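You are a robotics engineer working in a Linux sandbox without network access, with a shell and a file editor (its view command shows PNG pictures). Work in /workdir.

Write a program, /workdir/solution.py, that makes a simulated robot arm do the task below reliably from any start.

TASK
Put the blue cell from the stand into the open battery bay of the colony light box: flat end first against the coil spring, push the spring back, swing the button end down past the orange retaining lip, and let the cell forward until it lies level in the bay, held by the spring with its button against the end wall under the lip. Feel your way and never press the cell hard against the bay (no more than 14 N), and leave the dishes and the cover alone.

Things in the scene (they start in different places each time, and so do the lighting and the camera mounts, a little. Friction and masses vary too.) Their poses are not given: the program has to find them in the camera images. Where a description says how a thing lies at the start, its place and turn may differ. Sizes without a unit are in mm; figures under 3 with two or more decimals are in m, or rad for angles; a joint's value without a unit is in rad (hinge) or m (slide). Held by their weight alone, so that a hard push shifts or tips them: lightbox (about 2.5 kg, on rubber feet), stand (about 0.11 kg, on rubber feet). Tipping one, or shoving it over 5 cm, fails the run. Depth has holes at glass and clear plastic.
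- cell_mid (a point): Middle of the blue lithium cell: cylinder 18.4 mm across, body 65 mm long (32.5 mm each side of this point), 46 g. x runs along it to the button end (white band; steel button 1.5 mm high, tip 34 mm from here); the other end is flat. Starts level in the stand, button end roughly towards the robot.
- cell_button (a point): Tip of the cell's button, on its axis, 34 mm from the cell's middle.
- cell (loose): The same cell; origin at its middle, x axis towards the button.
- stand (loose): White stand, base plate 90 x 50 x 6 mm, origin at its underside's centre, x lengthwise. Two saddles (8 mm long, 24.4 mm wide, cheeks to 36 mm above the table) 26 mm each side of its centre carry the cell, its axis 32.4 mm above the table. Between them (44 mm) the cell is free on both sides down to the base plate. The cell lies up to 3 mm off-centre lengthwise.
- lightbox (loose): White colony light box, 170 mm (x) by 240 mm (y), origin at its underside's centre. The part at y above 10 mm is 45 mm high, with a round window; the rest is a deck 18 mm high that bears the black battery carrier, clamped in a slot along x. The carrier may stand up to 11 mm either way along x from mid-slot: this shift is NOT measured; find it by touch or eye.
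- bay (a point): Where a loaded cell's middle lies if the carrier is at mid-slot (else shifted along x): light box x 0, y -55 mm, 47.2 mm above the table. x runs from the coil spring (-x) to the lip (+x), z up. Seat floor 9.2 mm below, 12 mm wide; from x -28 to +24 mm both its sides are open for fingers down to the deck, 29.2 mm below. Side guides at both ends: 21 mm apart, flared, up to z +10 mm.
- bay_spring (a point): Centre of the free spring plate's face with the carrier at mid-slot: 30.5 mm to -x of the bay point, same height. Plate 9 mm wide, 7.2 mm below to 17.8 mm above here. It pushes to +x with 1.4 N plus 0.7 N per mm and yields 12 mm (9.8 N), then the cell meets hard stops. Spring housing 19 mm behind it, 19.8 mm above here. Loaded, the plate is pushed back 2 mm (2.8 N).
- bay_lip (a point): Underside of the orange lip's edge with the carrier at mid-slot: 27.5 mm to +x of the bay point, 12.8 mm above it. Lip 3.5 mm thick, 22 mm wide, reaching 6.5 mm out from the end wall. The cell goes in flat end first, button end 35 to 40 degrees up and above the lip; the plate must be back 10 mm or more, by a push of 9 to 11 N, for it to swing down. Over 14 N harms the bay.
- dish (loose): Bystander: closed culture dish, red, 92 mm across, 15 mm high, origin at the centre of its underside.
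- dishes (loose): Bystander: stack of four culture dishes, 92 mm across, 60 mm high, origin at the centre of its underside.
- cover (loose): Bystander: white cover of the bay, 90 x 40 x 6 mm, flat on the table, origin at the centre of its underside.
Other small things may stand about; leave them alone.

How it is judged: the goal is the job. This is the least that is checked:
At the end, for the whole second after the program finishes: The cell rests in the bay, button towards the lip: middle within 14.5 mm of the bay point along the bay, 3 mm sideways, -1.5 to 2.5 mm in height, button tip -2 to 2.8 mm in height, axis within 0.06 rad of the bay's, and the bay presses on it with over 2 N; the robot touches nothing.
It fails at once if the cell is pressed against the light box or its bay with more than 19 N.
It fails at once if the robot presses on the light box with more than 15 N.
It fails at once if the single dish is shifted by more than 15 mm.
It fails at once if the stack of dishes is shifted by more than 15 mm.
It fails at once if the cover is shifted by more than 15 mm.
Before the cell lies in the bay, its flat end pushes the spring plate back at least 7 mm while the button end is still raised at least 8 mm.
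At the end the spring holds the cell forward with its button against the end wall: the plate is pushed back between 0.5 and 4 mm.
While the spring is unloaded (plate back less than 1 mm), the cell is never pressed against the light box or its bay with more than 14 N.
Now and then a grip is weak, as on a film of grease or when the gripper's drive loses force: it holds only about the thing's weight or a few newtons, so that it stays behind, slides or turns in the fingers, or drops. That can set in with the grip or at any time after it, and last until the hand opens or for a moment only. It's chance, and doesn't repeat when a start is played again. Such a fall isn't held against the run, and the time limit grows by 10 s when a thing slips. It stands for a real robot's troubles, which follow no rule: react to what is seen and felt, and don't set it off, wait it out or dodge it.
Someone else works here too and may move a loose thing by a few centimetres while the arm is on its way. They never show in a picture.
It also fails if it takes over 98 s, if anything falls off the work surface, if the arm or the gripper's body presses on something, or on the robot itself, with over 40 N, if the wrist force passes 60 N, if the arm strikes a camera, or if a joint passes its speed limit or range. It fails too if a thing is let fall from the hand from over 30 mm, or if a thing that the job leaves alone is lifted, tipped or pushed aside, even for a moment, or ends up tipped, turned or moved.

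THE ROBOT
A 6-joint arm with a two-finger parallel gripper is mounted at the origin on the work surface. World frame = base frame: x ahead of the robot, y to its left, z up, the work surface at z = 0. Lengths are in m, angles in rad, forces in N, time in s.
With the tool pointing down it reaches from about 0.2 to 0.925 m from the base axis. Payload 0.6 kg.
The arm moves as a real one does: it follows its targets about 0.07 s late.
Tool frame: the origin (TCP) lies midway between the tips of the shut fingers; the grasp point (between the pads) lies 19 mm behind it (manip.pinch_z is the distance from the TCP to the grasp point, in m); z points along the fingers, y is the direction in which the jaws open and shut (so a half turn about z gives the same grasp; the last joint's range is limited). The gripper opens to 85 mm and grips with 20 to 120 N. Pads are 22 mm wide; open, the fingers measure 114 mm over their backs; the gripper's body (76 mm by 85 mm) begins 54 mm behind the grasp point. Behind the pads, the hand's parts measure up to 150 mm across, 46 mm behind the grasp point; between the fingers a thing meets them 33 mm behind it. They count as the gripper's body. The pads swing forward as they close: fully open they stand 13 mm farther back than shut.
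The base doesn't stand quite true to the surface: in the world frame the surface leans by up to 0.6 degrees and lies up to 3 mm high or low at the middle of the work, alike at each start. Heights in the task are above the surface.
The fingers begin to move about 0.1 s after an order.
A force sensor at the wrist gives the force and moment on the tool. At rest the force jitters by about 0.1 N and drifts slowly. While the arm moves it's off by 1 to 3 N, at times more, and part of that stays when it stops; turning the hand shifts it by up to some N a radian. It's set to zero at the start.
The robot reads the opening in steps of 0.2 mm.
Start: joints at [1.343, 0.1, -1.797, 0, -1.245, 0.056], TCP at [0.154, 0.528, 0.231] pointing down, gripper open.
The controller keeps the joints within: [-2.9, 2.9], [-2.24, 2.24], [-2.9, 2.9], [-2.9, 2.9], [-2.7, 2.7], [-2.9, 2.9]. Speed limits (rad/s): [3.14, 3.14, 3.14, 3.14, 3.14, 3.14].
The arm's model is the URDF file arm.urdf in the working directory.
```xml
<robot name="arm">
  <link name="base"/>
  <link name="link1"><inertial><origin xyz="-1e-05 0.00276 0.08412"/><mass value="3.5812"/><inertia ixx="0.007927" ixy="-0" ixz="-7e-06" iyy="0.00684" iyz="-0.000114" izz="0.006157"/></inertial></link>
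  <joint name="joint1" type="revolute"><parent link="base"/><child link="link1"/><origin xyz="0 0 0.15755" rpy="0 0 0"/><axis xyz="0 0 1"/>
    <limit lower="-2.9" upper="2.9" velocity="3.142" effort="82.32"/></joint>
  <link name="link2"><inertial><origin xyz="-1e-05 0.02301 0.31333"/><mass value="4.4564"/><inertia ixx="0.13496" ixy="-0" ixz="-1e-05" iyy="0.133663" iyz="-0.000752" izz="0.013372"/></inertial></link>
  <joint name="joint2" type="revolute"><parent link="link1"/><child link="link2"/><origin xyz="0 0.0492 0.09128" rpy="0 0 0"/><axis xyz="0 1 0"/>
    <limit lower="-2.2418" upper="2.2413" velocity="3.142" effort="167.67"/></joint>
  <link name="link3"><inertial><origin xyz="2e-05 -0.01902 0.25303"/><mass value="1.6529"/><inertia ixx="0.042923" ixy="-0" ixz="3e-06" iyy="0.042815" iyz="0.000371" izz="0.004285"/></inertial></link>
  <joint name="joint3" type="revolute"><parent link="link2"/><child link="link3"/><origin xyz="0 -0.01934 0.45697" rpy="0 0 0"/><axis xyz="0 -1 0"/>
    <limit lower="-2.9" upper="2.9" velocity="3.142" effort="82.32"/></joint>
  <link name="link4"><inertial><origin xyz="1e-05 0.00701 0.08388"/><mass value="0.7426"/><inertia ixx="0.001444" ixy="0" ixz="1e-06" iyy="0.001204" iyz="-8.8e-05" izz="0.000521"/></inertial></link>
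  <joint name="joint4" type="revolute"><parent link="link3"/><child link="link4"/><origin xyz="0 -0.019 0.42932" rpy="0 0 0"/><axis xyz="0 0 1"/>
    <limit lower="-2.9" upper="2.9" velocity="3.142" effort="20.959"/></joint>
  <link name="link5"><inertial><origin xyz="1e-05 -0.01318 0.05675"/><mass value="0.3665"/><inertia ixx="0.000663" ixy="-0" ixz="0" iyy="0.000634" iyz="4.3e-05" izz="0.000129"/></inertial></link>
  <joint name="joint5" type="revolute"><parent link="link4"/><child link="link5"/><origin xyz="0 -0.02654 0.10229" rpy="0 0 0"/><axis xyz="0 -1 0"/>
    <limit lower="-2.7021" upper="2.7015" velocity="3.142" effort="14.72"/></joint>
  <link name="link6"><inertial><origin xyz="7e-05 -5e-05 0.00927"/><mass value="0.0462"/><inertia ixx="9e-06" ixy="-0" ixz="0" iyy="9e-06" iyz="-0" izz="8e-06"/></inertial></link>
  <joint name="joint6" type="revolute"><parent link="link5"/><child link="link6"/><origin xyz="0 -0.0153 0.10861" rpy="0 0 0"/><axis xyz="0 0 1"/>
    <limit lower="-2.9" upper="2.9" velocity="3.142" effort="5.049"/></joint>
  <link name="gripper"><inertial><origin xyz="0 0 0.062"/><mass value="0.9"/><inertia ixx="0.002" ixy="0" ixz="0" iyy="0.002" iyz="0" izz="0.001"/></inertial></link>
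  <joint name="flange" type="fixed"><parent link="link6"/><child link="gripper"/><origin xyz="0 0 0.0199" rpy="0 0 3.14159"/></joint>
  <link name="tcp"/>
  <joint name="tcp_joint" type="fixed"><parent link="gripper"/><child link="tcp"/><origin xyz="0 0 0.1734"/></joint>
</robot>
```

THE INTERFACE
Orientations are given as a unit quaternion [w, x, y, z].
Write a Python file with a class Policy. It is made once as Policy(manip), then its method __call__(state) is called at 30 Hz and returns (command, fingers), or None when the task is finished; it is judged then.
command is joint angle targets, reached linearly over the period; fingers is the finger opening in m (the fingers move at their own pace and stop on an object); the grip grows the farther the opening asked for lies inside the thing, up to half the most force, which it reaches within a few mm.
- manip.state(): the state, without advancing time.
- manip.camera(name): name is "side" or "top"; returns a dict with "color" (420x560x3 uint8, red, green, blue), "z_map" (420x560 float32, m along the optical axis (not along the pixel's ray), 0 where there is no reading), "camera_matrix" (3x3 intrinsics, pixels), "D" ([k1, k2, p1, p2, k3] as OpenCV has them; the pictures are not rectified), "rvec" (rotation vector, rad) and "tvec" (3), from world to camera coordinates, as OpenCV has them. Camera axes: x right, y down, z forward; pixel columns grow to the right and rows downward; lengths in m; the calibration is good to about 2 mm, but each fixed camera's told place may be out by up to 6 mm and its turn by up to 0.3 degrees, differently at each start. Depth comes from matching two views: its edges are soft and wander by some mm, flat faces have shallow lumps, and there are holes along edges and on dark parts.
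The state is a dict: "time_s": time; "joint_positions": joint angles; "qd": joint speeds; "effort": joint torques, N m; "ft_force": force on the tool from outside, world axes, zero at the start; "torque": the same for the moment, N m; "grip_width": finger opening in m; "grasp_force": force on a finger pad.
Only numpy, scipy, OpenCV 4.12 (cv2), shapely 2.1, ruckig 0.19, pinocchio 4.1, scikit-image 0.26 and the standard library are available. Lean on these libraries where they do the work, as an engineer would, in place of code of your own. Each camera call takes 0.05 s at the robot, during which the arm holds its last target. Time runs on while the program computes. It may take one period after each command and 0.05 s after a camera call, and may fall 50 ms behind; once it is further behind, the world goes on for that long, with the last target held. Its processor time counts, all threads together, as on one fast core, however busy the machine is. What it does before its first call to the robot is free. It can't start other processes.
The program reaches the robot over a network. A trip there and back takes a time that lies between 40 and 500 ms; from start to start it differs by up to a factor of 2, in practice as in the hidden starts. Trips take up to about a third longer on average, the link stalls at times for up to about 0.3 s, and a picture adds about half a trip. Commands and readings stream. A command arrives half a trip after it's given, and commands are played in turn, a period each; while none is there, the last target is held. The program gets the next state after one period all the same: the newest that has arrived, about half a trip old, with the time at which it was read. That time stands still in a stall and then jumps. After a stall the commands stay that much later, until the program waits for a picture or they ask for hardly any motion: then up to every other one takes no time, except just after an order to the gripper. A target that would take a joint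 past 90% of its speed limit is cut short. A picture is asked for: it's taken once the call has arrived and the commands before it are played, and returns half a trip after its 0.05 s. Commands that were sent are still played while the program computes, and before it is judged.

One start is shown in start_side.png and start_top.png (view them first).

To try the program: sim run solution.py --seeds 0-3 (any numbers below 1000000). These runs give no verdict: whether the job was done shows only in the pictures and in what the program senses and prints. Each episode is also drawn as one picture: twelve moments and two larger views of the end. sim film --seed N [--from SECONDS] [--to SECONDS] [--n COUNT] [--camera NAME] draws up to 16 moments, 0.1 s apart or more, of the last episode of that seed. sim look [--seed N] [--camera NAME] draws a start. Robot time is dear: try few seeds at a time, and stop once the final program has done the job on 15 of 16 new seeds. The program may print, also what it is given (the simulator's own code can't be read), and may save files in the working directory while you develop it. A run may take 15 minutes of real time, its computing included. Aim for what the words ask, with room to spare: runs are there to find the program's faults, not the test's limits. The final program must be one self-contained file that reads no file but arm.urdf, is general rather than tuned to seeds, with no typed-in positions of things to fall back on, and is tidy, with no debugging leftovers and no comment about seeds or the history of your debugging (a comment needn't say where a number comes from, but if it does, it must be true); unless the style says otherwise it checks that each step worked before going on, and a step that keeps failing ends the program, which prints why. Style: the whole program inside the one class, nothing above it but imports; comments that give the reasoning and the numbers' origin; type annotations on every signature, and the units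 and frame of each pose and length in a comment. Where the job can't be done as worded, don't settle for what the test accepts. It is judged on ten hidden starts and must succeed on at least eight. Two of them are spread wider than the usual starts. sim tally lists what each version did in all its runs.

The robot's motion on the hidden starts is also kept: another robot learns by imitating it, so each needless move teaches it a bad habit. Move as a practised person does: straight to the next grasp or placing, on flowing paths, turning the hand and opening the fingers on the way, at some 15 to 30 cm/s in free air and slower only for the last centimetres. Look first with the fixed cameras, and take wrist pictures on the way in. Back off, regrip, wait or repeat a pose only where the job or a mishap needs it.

View /workdir/start_side.png

View /workdir/start_top.png

```bash
cd /workdir; ls -la; sim --help; sim run --help; cat arm.urdf | head -60; nproc; python3 -V
```

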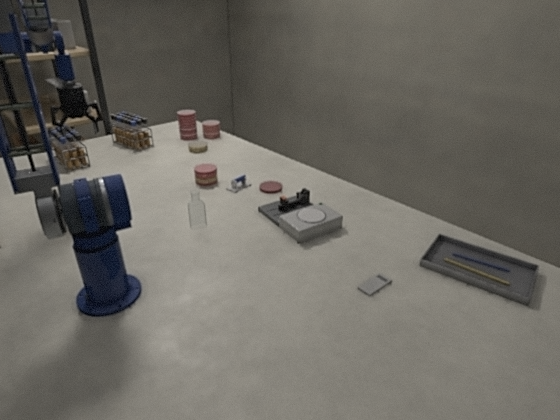

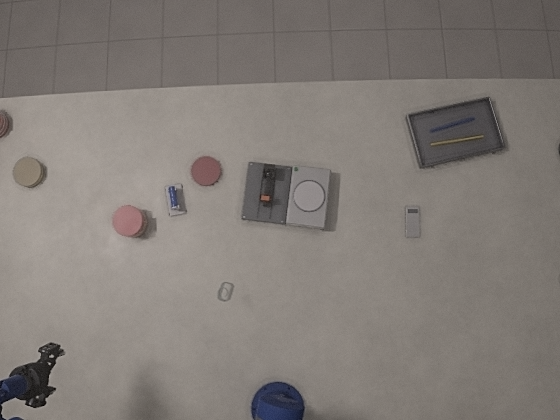

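```text
total 596
drwxr-xr-x  3 agent agent   4096 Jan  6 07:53 .
drwxr-xr-x 23 root  root    4096 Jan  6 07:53 ..
-rw-r--r--  1 agent agent   3026 Jan  1  1970 arm.urdf
drwxr-xr-x  2 agent agent   4096 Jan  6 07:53 pics
-rw-r--r--  1 agent agent 314433 Jan  1  1970 start_side.png
-rw-r--r--  1 agent agent 275914 Jan  1  1970 start_top.png
usage: sim [-h] {run,look,film,tally} ...

positional arguments:
  {run,look,film,tally}

options:
  -h, --help            show this help message and exit
usage: sim run [-h] [--seeds SEEDS] [--film] program

positional arguments:
  program

options:
  -h, --help     show this help message and exit
  --seeds SEEDS
  --film
<robot name="arm">
  <link name="base"/>
  <link name="link1"><inertial><origin xyz="-1e-05 0.00276 0.08412"/><mass value="3.5812"/><inertia ixx="0.007927" ixy="-0" ixz="-7e-06" iyy="0.00684" iyz="-0.000114" izz="0.006157"/></inertial></link>
  <joint name="joint1" type="revolute"><parent link="base"/><child link="link1"/><origin xyz="0 0 0.15755" rpy="0 0 0"/><axis xyz="0 0 1"/>
    <limit lower="-2.9" upper="2.9" velocity="3.142" effort="82.32"/></joint>
  <link name="link2"><inertial><origin xyz="-1e-05 0.02301 0.31333"/><mass value="4.4564"/><inertia ixx="0.13496" ixy="-0" ixz="-1e-05" iyy="0.133663" iyz="-0.000752" izz="0.013372"/></inertial></link>
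  <joint name="joint2" type="revolute"><parent link="link1"/><child link="link2"/><origin xyz="0 0.0492 0.09128" rpy="0 0 0"/><axis xyz="0 1 0"/>
    <limit lower="-2.2418" upper="2.2413" velocity="3.142" effort="167.67"/></joint>
  <link name="link3"><inertial><origin xyz="2e-05 -0.01902 0.25303"/><mass value="1.6529"/><inertia ixx="0.042923" ixy="-0" ixz="3e-06" iyy="0.042815" iyz="0.000371" izz="0.004285"/></inertial></link>
  <joint name="joint3" type="revolute"><parent link="link2"/><child link="link3"/><origin xyz="0 -0.01934 0.45697" rpy="0 0 0"/><axis xyz="0 -1 0"/>
    <limit lower="-2.9" upper="2.9" velocity="3.142" effort="82.32"/></joint>
  <link name="link4"><inertial><origin xyz="1e-05 0.00701 0.08388"/><mass value="0.7426"/><inertia ixx="0.001444" ixy="0" ixz="1e-06" iyy="0.001204" iyz="-8.8e-05" izz="0.000521"/></inertial></link>
  <joint name="joint4" type="revolute"><parent link="link3"/><child link="link4"/><origin xyz="0 -0.019 0.42932" rpy="0 0 0"/><axis xyz="0 0 1"/>
    <limit lower="-2.9" upper="2.9" velocity="3.142" effort="20.959"/></joint>
  <link name="link5"><inertial><origin xyz="1e-05 -0.01318 0.05675"/><mass value="0.3665"/><inertia ixx="0.000663" ixy="-0" ixz="0" iyy="0.000634" iyz="4.3e-05" izz="0.000129"/></inertial></link>
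  <joint name="joint5" type="revolute"><parent link="link4"/><child link="link5"/><origin xyz="0 -0.02654 0.10229" rpy="0 0 0"/><axis xyz="0 -1 0"/>
    <limit lower="-2.7021" upper="2.7015" velocity="3.142" effort="14.72"/></joint>
  <link name="link6"><inertial><origin xyz="7e-05 -5e-05 0.00927"/><mass value="0.0462"/><inertia ixx="9e-06" ixy="-0" ixz="0" iyy="9e-06" iyz="-0" izz="8e-06"/></inertial></link>
  <joint name="joint6" type="revolute"><parent link="link5"/><child link="link6"/><origin xyz="0 -0.0153 0.10861" rpy="0 0 0"/><axis xyz="0 0 1"/>
    <limit lower="-2.9" upper="2.9" velocity="3.142" effort="5.049"/></joint>
  <link name="gripper"><inertial><origin xyz="0 0 0.062"/><mass value="0.9"/><inertia ixx="0.002" ixy="0" ixz="0" iyy="0.002" iyz="0" izz="0.001"/></inertial></link>
  <joint name="flange" type="fixed"><parent link="link6"/><child link="gripper"/><origin xyz="0 0 0.0199" rpy="0 0 3.14159"/></joint>
  <link name="tcp"/>
  <joint name="tcp_joint" type="fixed"><parent link="gripper"/><child link="tcp"/><origin xyz="0 0 0.1734"/></joint>
</robot>4
Python 3.13.15
```

```bash
cd /workdir; mkdir -p data; sim look --help; sim film --help; cat > probe.py <<'E'
import numpy as np, pickle, time, os
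class Policy:
    def __init__(s, manip):
        s.m=manip; s.n=0
        print([a for a in dir(manip) if not a.startswith('_')], manip.pinch_z)
    def __call__(s, st):
        d={'st':st}
        for i in range(2):
          for c in ('top','side'):
            d[c+str(i)]=s.m.camera(c); print(s.m.state()['time_s'])
        k=len(os.listdir('data'))
        pickle.dump(d,open(f'data/p{time.time():.2f}.pkl','wb'))
        print(st, {k:v for k,v in d['top0'].items() if k not in('color','z_map')})
        return None
E
sim run probe.py --seeds 0-5; ls data pics
```

```text
usage: sim look [-h] [--seed SEED] [--camera CAMERA]

options:
  -h, --help       show this help message and exit
  --seed SEED
  --camera CAMERA
usage: sim film [-h] [--seed SEED] [--from START] [--to STOP] [--n N]
                [--camera CAMERA]

options:
  -h, --help       show this help message and exit
  --seed SEED
  --from START
  --to STOP
  --n N
  --camera CAMERA
seed 0: ran (2.78 s)
  peaks (forces smoothed over 0.04 s; joint_speed as a share of its limit): {'wrist_N': 0.01, 'joint_speed': 0.0}
  printed:
    ['Unreachable', 'camera', 'pinch_z', 'state'] 0.0187
    0.275
    0.6333
    1.0
    1.3667
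    {'time_s': 0.0, 'joint_positions': array([ 1.34338954e+00,  9.98120243e-02, -1.79842317e+00,  5.78294602e-05,
           -1.24474142e+00,  5.63922548e-02]), 'qd': array([ 3.93025609e-04, -3.88487135e-04, -6.33927388e-04, -2.33308155e-04,
           -1.06507540e-03, -6.24181112e-06]), 'effort': array([ 1.69245705e-01, -1.90367443e+01,  1.39813078e+01, -4.55600599e-01,
            8.41180355e-03,  1.08479347e-02]), 'ft_force': array([0., 0., 0.]), 'torque': array([-3.26394619e-05, -4.59247656e-04,  2.77803683e-04]), 'grasp_force': 0.0, 'grip_width': 0.085312} {'camera_matrix': array([[491.44169618,   0.        , 271.81069836],
           [  0.        , 491.44169618, 215.55874549],
           [  0.        ,   0.        ,   1.        ]]), 'D': array([-0.12296828,  0.        ,  0.        ,  0.        ,  0.        ]), 'rvec': array([ 2.1334056 , -2.14881512,  0.17011579]), 'tvec': array([-0.02509588,  0.56723946,  1.31631399])}
seed 1: ran (2.38 s)
  peaks (forces smoothed over 0.04 s; joint_speed as a share of its limit): {'wrist_N': 0.01, 'joint_speed': 0.0}
  printed:
    ['Unreachable', 'camera', 'pinch_z', 'state'] 0.0187
    0.1917
    0.4667
    0.7417
    1.0083
    {'time_s': 0.0, 'joint_positions': array([ 1.34339322e+00,  9.98153944e-02, -1.79842830e+00,  5.41691262e-05,
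           -1.24474038e+00,  5.64019814e-02]), 'qd': array([-2.52655780e-04,  6.66732131e-05, -4.96214679e-04,  1.16432819e-04,
            7.31654363e-04,  8.08459823e-04]), 'effort': array([  0.17513165, -19.07233656,  13.99474155,  -0.45156973,
             0.03840527,   0.02526689]), 'ft_force': array([0., 0., 0.]), 'torque': array([0.00532294, 0.00354842, 0.00200574]), 'grasp_force': 0.0, 'grip_width': 0.085312} {'camera_matrix': array([[491.44169618,   0.        , 271.81069836],
           [  0.        , 491.44169618, 215.55874549],
           [  0.        ,   0.        ,   1.        ]]), 'D': array([-0.12296828,  0.        ,  0.        ,  0.        ,  0.        ]), 'rvec': array([ 2.11317934, -2.15643909,  0.17237805]), 'tvec': array([-0.00210011,  0.56290317,  1.33567313])}
seed 2: ran (2.3 s)
  peaks (forces smoothed over 0.04 s; joint_speed as a share of its limit): {'wrist_N': 0.01, 'joint_speed': 0.0}
  printed:
    ['Unreachable', 'camera', 'pinch_z', 'state'] 0.0187
    0.1833
    0.4333
    0.6833
    0.9333
    {'time_s': 0.0, 'joint_positions': array([ 1.34339817e+00,  9.98155202e-02, -1.79842593e+00,  5.74865434e-05,
           -1.24474438e+00,  5.64049316e-02]), 'qd': array([-0.00036909, -0.00051629,  0.00089487,  0.00049218,  0.00027923,
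           -0.0006928 ]), 'effort': array([ 1.69343212e-01, -1.90962621e+01,  1.39802471e+01, -4.56141692e-01,
            1.08746695e-02, -1.95607255e-02]), 'ft_force': array([0., 0., 0.]), 'torque': array([-8.17131909e-05,  7.73307103e-04,  5.83145823e-04]), 'grasp_force': 0.0, 'grip_width': 0.085312} {'camera_matrix': array([[491.44169618,   0.        , 271.81069836],
           [  0.        , 491.44169618, 215.55874549],
           [  0.        ,   0.        ,   1.        ]]), 'D': array([-0.12296828,  0.        ,  0.        ,  0.        ,  0.        ]), 'rvec': array([ 2.16559008, -2.13078185,  0.1970993 ]), 'tvec': array([-0.03671717,  0.56999937,  1.34070486])}
seed 3: ran (2.64 s)
  peaks (forces smoothed over 0.04 s; joint_speed as a share of its limit): {'wrist_N': 0.01, 'joint_speed': 0.0}
  printed:
    ['Unreachable', 'camera', 'pinch_z', 'state'] 0.0187
    0.2333
    0.575
    0.9083
    1.25
    {'time_s': 0.0, 'joint_positions': array([ 1.34339460e+00,  9.98148586e-02, -1.79842961e+00,  5.70686460e-05,
           -1.24473543e+00,  5.64000438e-02]), 'qd': array([-0.00052286,  0.0003686 ,  0.0004033 ,  0.00067804, -0.00047099,
           -0.00047353]), 'effort': array([ 1.46625859e-01, -1.91364593e+01,  1.39741322e+01, -4.25690500e-01,
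            2.36829150e-02, -3.90146421e-03]), 'ft_force': array([0., 0., 0.]), 'torque': array([-0.00419046,  0.00065634,  0.00319449]), 'grasp_force': 0.0, 'grip_width': 0.085312} {'camera_matrix': array([[491.44169618,   0.        , 271.81069836],
           [  0.        , 491.44169618, 215.55874549],
           [  0.        ,   0.        ,   1.        ]]), 'D': array([-0.12296828,  0.        ,  0.        ,  0.        ,  0.        ]), 'rvec': array([ 2.17374047, -2.12432671,  0.13768171]), 'tvec': array([-0.01650935,  0.54765251,  1.35496205])}
seed 4: ran (2.78 s)
  peaks (forces smoothed over 0.04 s; joint_speed as a share of its limit): {'wrist_N': 0.01, 'joint_speed': 0.0}
  printed:
    ['Unreachable', 'camera', 'pinch_z', 'state'] 0.0187
    0.2583
    0.65
    1.0
    1.375
    {'time_s': 0.0, 'joint_positions': array([ 1.34339409e+00,  9.98155492e-02, -1.79842697e+00,  6.00172281e-05,
           -1.24473962e+00,  5.63997932e-02]), 'qd': array([-1.75930766e-04,  1.23180602e-04,  3.55317997e-05, -2.61484875e-04,
           -7.17485241e-04,  2.15861782e-04]), 'effort': array([ 1.64609662e-01, -1.91173217e+01,  1.39740106e+01, -4.45378014e-01,
           -1.33991914e-02, -1.48620523e-02]), 'ft_force': array([0., 0., 0.]), 'torque': array([ 0.00074335, -0.00139032,  0.00650602]), 'grasp_force': 0.0, 'grip_width': 0.085312} {'camera_matrix': array([[491.44169618,   0.        , 271.81069836],
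           [  0.        , 491.44169618, 215.55874549],
           [  0.        ,   0.        ,   1.        ]]), 'D': array([-0.12296828,  0.        ,  0.        ,  0.        ,  0.        ]), 'rvec': array([ 2.14148743, -2.11785534,  0.16393445]), 'tvec': array([-0.01651604,  0.56644729,  1.33813778])}
seed 5: ran (2.33 s)
  peaks (forces smoothed over 0.04 s; joint_speed as a share of its limit): {'wrist_N': 0.01, 'joint_speed': 0.0}
  printed:
    ['Unreachable', 'camera', 'pinch_z', 'state'] 0.0187
    0.1917
    0.4333
    0.7083
    0.9667
    {'time_s': 0.0, 'joint_positions': array([ 1.34339488e+00,  9.98116500e-02, -1.79842793e+00,  5.14608533e-05,
           -1.24473892e+00,  5.63951726e-02]), 'qd': array([ 1.79832926e-04,  8.87493880e-04, -1.54095658e-04, -6.78074062e-04,
            1.23665905e-06, -2.09224743e-05]), 'effort': array([ 1.67294445e-01, -1.91670682e+01,  1.39468244e+01, -4.32867812e-01,
           -2.06840938e-02,  1.26274400e-02]), 'ft_force': array([0., 0., 0.]), 'torque': array([-0.00626133, -0.00220218, -0.00053418]), 'grasp_force': 0.0, 'grip_width': 0.085312} {'camera_matrix': array([[491.44169618,   0.        , 271.81069836],
           [  0.        , 491.44169618, 215.55874549],
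           [  0.        ,   0.        ,   1.        ]]), 'D': array([-0.12296828,  0.        ,  0.        ,  0.        ,  0.        ]), 'rvec': array([ 2.13279419, -2.16531457,  0.18113416]), 'tvec': array([-0.01732608,  0.55673352,  1.33131617])}
6 run
data:
p1799222065.86.pkl
p1799222065.94.pkl
p1799222065.95.pkl
p1799222065.99.pkl
p1799222074.87.pkl
p1799222075.83.pkl

pics:
```

```bash
cd /workdir; cat > v.py <<'E'
import pickle,glob,cv2,numpy as np
fs=sorted(glob.glob('data/p*.pkl'))
D=[pickle.load(open(f,'rb')) for f in fs]
def proj(c,P): return cv2.projectPoints(np.array(P,float).reshape(-1,3),c['rvec'],c['tvec'],c['camera_matrix'],c['D'])[0].reshape(-1,2)
if __name__=='__main__':
  for cam in('top','side'):
    ims=[d[cam+'0']['color'][:,:,::-1] for d in D]
    cv2.imwrite(f'pics/all_{cam}.png',np.vstack([np.hstack(ims[:3]),np.hstack(ims[3:6])]))
    for d in D:
        c=d[cam+'0'];R=cv2.Rodrigues(c['rvec'])[0];print(cam,-R.T@c['tvec'],c['camera_matrix'][0],c['D'])
E
python3 v.py; python3 -c "import matplotlib; print('mpl')"
```

View /workdir/pics/all_top.png

View /workdir/pics/all_side.png

```text
top [ 0.33759049 -0.01470325  1.40950473] [491.44169618   0.         271.81069836] [-0.12296828  0.          0.          0.          0.        ]
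top [0.34897422 0.0022549  1.41490242] [491.44169618   0.         271.81069836] [-0.12296828  0.          0.          0.          0.        ]
top [ 0.35527548 -0.02528694  1.38860104] [491.44169618   0.         271.81069836] [-0.12296828  0.          0.          0.          0.        ]
top [ 0.36199566 -0.01454284  1.41593278] [491.44169618   0.         271.81069836] [-0.12296828  0.          0.          0.          0.        ]
top [ 0.34761968 -0.00286488  1.40064538] [491.44169618   0.         271.81069836] [-0.12296828  0.          0.          0.          0.        ]
top [ 0.33861758 -0.02780435  1.41290944] [491.44169618   0.         271.81069836] [-0.12296828  0.          0.          0.          0.        ]
side [-0.1827784  -0.82119603  0.63650946] [391.44860053   0.         278.54372508] [-0.01797935  0.          0.          0.          0.        ]
side [-0.18669039 -0.81725323  0.65823144] [391.44860053   0.         278.54372508] [-0.01797935  0.          0.          0.          0.        ]
side [-0.18222216 -0.83553259  0.62210295] [391.44860053   0.         278.54372508] [-0.01797935  0.          0.          0.          0.        ]
side [-0.20268085 -0.81167792  0.62261134] [391.44860053   0.         278.54372508] [-0.01797935  0.          0.          0.          0.        ]
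side [-0.1997991  -0.82450417  0.6418113 ] [391.44860053   0.         278.54372508] [-0.01797935  0.          0.          0.          0.        ]
side [-0.16726987 -0.84833139  0.65119949] [391.44860053   0.         278.54372508] [-0.01797935  0.          0.          0.          0.        ]
Traceback (most recent call last):
  File "<string>", line 1, in <module>
    import matplotlib; print('mpl')
    ^^^^^^^^^^^^^^^^^
ModuleNotFoundError: No module named 'matplotlib'
```

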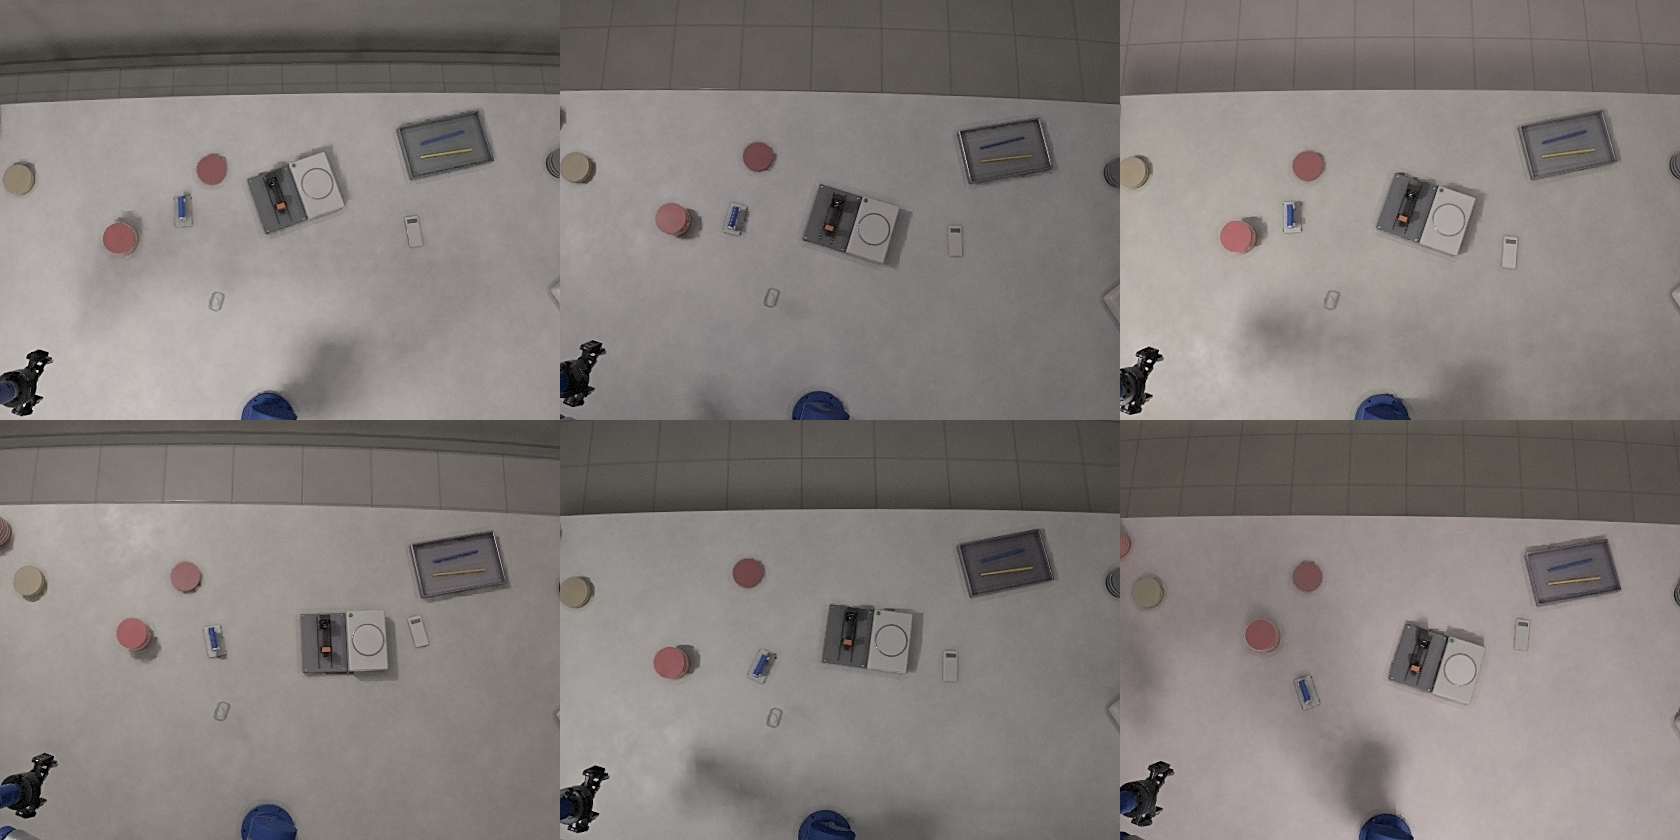

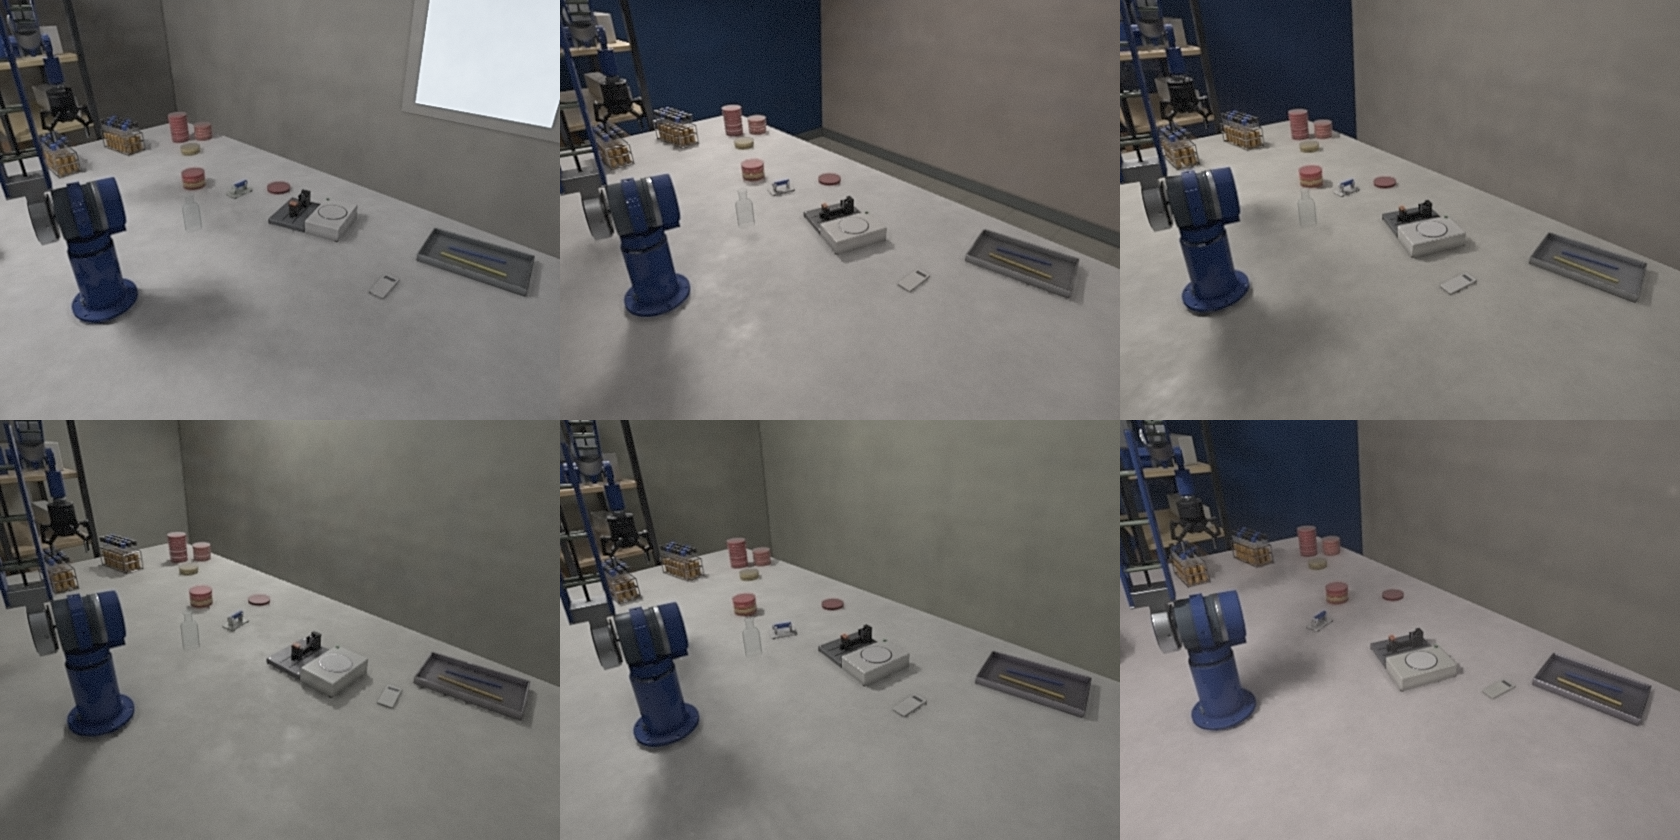

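```bash
cd /workdir; cat > v2.py <<'E'
from v import *
def cloud(c):
    h,w=c['z_map'].shape
    u,v=np.meshgrid(np.arange(w),np.arange(h))
    n=cv2.undistortPoints(np.stack([u,v],-1).reshape(-1,1,2).astype(float),c['camera_matrix'],c['D']).reshape(h,w,2)
    R=cv2.Rodrigues(c['rvec'])[0]
    P=np.dstack([n,np.ones((h,w))])*c['z_map'][...,None]
    return (P-c['tvec'])@R
if __name__=='__main__':
  rows=[]
  for d in D[:4]:
    c=d['top0'];P=cloud(c)
    im=c['color'][:,:,::-1][135:265,150:410]
    z=P[135:265,150:410,2]
    zc=cv2.applyColorMap(np.clip((z+.01)/.09*255,0,255).astype(np.uint8),cv2.COLORMAP_TURBO); zc[c['z_map'][135:265,150:410]==0]=0
    rows.append(cv2.resize(np.hstack([im,zc]),None,fx=3.5,fy=3.5,interpolation=cv2.INTER_NEAREST))
  cv2.imwrite('pics/z.png',np.vstack(rows))
  rows=[]
  for d in D[:6]:
    r=[]
    for cam in ('top0','side0'):
      c=d[cam];im=c['color'].astype(int)
      P=cloud(d['top0']);t=d['top0']['color'].astype(int)
      for m in ((t[...,2]-t[...,0]>40),(t[...,0]-t[...,2]>70)&(t[...,1]-t[...,2]>20)&(t[...,0]-t[...,1]>40)):
        m=m&(P[...,0]>.35)&(P[...,0]<.75)&(abs(P[...,1])<.4)&(P[...,1]>-.25)&(P[...,2]<.2)
        p=np.median(P[m],0)
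        if len(r)%2:p[0]+=.03
        u,v=proj(c,p)[0].astype(int)
        r.append(cv2.resize(c['color'][v-25:v+25,u-25:u+25,::-1],None,fx=7,fy=7,interpolation=cv2.INTER_CUBIC))
    rows.append(np.hstack(r))
  cv2.imwrite('pics/z2.png',np.vstack(rows[:4]))
E
python3 v2.py
```

View /workdir/pics/z.png

View /workdir/pics/z2.png

```text
numpy/_core/fromnumeric.py:3860: RuntimeWarning: Mean of empty slice.
  return _methods._mean(a, axis=axis, dtype=dtype,
numpy/_core/_methods.py:136: RuntimeWarning: invalid value encountered in divide
  ret = um.true_divide(
/workdir/v2.py:28: RuntimeWarning: invalid value encountered in cast
  u,v=proj(c,p)[0].astype(int)
/workdir/v2.py:29: RuntimeWarning: overflow encountered in scalar subtract
  r.append(cv2.resize(c['color'][v-25:v+25,u-25:u+25,::-1],None,fx=7,fy=7,interpolation=cv2.INTER_CUBIC))
Traceback (most recent call last):
  File "/workdir/v2.py", line 29, in <module>
    r.append(cv2.resize(c['color'][v-25:v+25,u-25:u+25,::-1],None,fx=7,fy=7,interpolation=cv2.INTER_CUBIC))
             ~~~~~~~~~~^^^^^^^^^^^^^^^^^^^^^^^^^^^^^^^^^^^^^^^^^^^^^^^^^^^^^^^^^^^^^^^^^^^^^^^^^^^^^^^^^^^
cv2.error: OpenCV(4.12.0) /io/opencv/modules/imgproc/src/resize.cpp:4208: error: (-215:Assertion failed) !ssize.empty() in function 'resize'
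```

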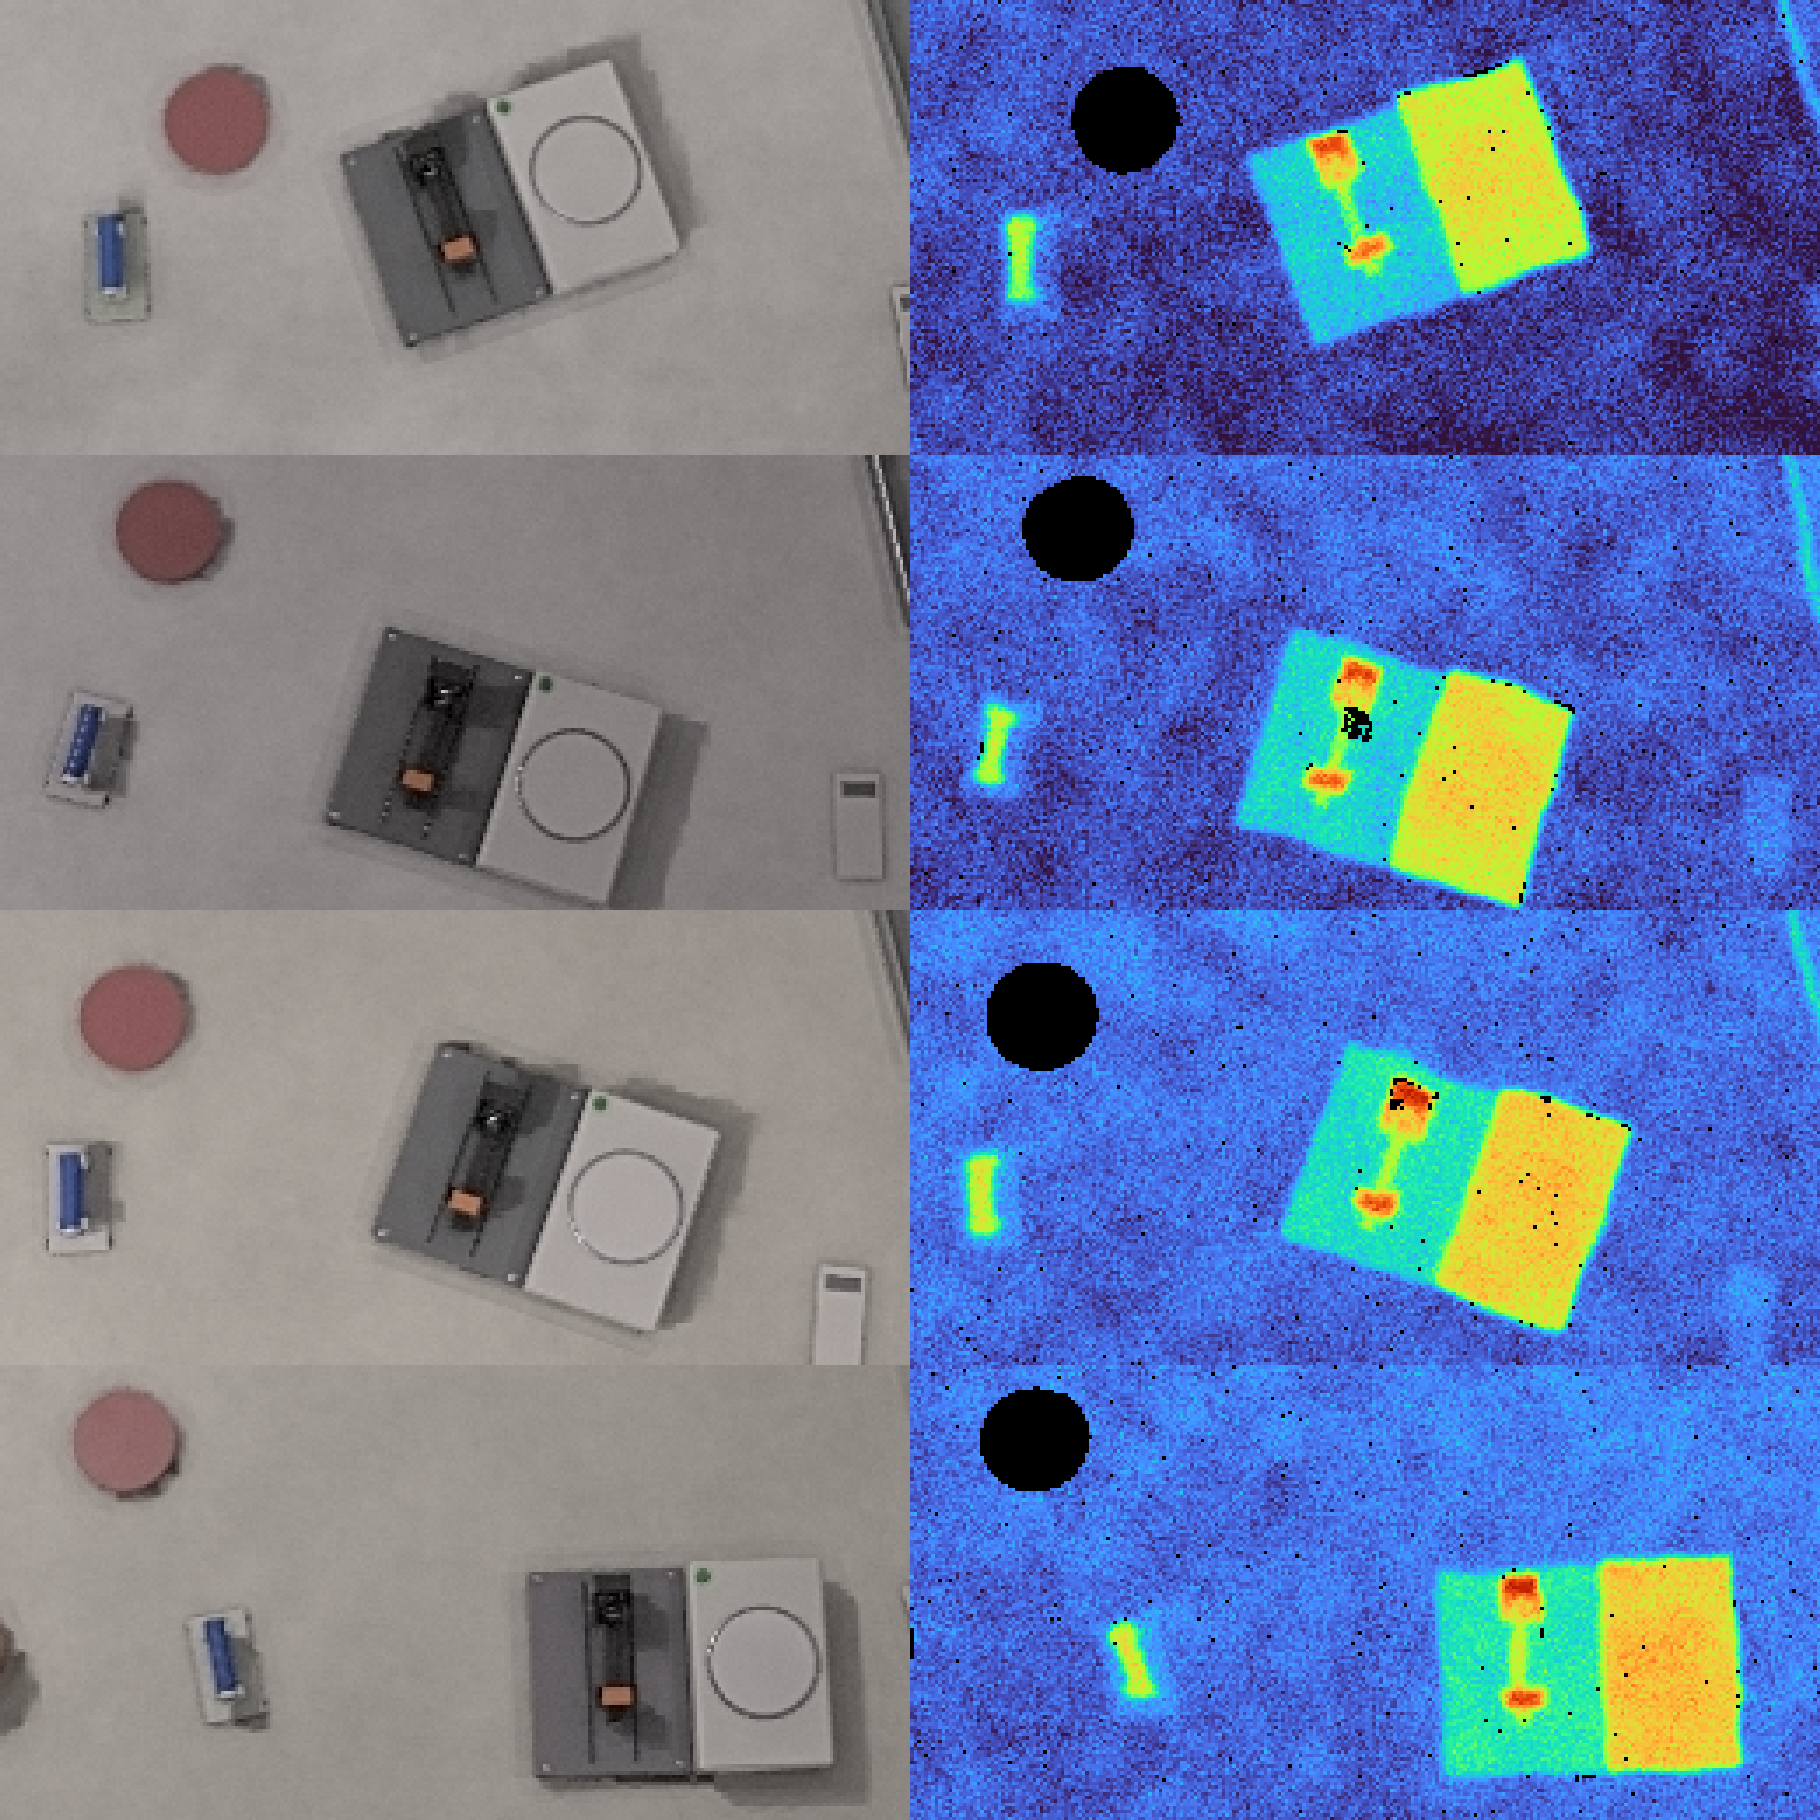

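```text
The path /workdir/pics/z2.png does not exist. Please provide a valid path.
```

```bash
cd /workdir; cat > base.txt <<'E'
import numpy as np, pickle, time, cv2, pinocchio as pin
from scipy.spatial.transform import Rotation as Rot
class Policy:
    def __init__(s, manip):
        s.model=pin.buildModelFromUrdf('arm.urdf'); s.data=s.model.createData(); s.f=s.model.getFrameId('tcp')
        s.m=manip; s.g=None; s.log=[]; s.pics=[]; s.w=0.085; s.tag=''
    def fk(s,q):
        pin.framesForwardKinematics(s.model,s.data,q); return s.data.oMf[s.f].homogeneous.copy()
    def ik(s,T,q):
        q=q.copy()
        for i in range(20):
            C=s.fk(q); e=np.r_[T[:3,3]-C[:3,3],pin.log3(T[:3,:3]@C[:3,:3].T)]
            if np.abs(e).max()<1e-7:break
            J=pin.computeFrameJacobian(s.model,s.data,q,s.f,pin.LOCAL_WORLD_ALIGNED); q+=np.linalg.solve(J,e)
        return q
    def pose(s,p,yaw=0,tilt=0):
        T=np.eye(4);T[:3,3]=p;T[:3,:3]=Rot.from_euler('ZY',[yaw,tilt]).as_matrix()@s.R0;return T
    def move(s,T,dur):
        A=s.T.copy();r=pin.log3(T[:3,:3]@A[:3,:3].T);n=int(dur*30)
        for i in range(1,n+1):
            u=i/n;u=u**3*(10-15*u+6*u*u);s.T=A.copy();s.T[:3,3]+=u*(T[:3,3]-A[:3,3]);s.T[:3,:3]=pin.exp3(r*u)@A[:3,:3];yield
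    def wait(s,t):
        for i in range(int(t*30)):yield
    def snap(s):
        yield from s.wait(.3)
        d={c:s.m.camera(c) for c in('top','side')};d['st']=s.m.state();d['T']=s.fk(d['st']['joint_positions']);d['Tc']=s.T.copy();s.pics.append(d)
    def __call__(s, st):
        s.st=st
        if s.g is None:
            s.q=st['joint_positions'].copy();s.T=s.fk(s.q);print(s.T.round(3));s.R0=np.diag([1.,-1,-1]) if s.fk(np.r_[0,s.q[1:5],0])[0,0]>0 else np.diag([-1.,1,-1]);print(s.R0);s.g=s.run()
        try: next(s.g)
        except StopIteration:
            pickle.dump((s.log,s.pics),open(f'data/{s.name}.pkl','wb'));return None
        s.q=s.ik(s.T,s.q);s.log.append(dict(st,cmd=s.T.copy(),T=s.fk(st['joint_positions']),tag=s.tag,qc=s.q.copy()))
        return s.q,s.w
E
cp base.txt e1.py; cat >> e1.py <<'E'
    name='e1'
    def run(s):
        yield from s.snap()
        for p,y,t in [((.5,.34,.10),0,0),((.54,.27,.10),0,0),((.54,.24,.07),0,0),((.54,.24,.07),0,.3),((.54,.24,.09),0,.65),((.54,.14,.12),0,.65),((.56,0.0,.12),0,.65),((.56,0.0,.12),0,0)]:
            yield from s.move(s.pose(p,y,t),2 if p[1]>.3 else 1.2); yield from s.wait(.6); yield from s.snap()
        s.w=0
        for p in [(.42,.02),(.42,.33),(.70,.30)]:
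            yield from s.move(s.pose((*s.T[:2,3],.16)),1)
            yield from s.move(s.pose((*p,.16)),1.5)
            yield from s.move(s.pose((*p,.008)),1.2); yield from s.wait(.8)
            f0=s.st['ft_force'].copy();s.tag='touch'
            while s.st['ft_force'][2]-f0[2]<3 and s.T[2,3]>-.01:
                s.T[2,3]-=.003/30;yield
            yield from s.wait(.8);s.tag=''
            print(s.fk(s.st['joint_positions'])[:3,3],s.T[:3,3],s.st['ft_force']-f0)
        yield from s.move(s.pose((*s.T[:2,3],.1)),1)
E
sim run e1.py --seeds 0; ls pics
```

```text
seed 0: ran (55.18 s, 0.33 s of it while the program computed)
  peaks (forces smoothed over 0.04 s; joint_speed as a share of its limit): {'wrist_N': 18.75, 'joint_speed': 0.34}
  printed:
    [[ 0.28   0.96  -0.     0.154]
     [ 0.96  -0.28  -0.001  0.527]
     [-0.001  0.    -1.     0.231]
     [ 0.     0.     0.     1.   ]]
    [[ 1.  0.  0.]
     [ 0. -1.  0.]
     [ 0.  0. -1.]]
    [ 0.42003371  0.02004542 -0.00331804] [ 0.42    0.02   -0.0046] [-5.4608629   0.6033823  18.09341801]
    [ 0.42002555  0.3300155  -0.00340785] [ 0.42    0.33   -0.0044] [-2.7865123  -1.20504964 10.09260171]
    [ 0.70002735  0.30001917 -0.00088405] [ 0.7     0.3    -0.0023] [-3.26657252 -0.68035463  7.53314148]
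seed 0 drawn, picture: /workdir/pics/film_7_0.png
1 run
all_side.png
all_top.png
film_7_0.png
z.png
```

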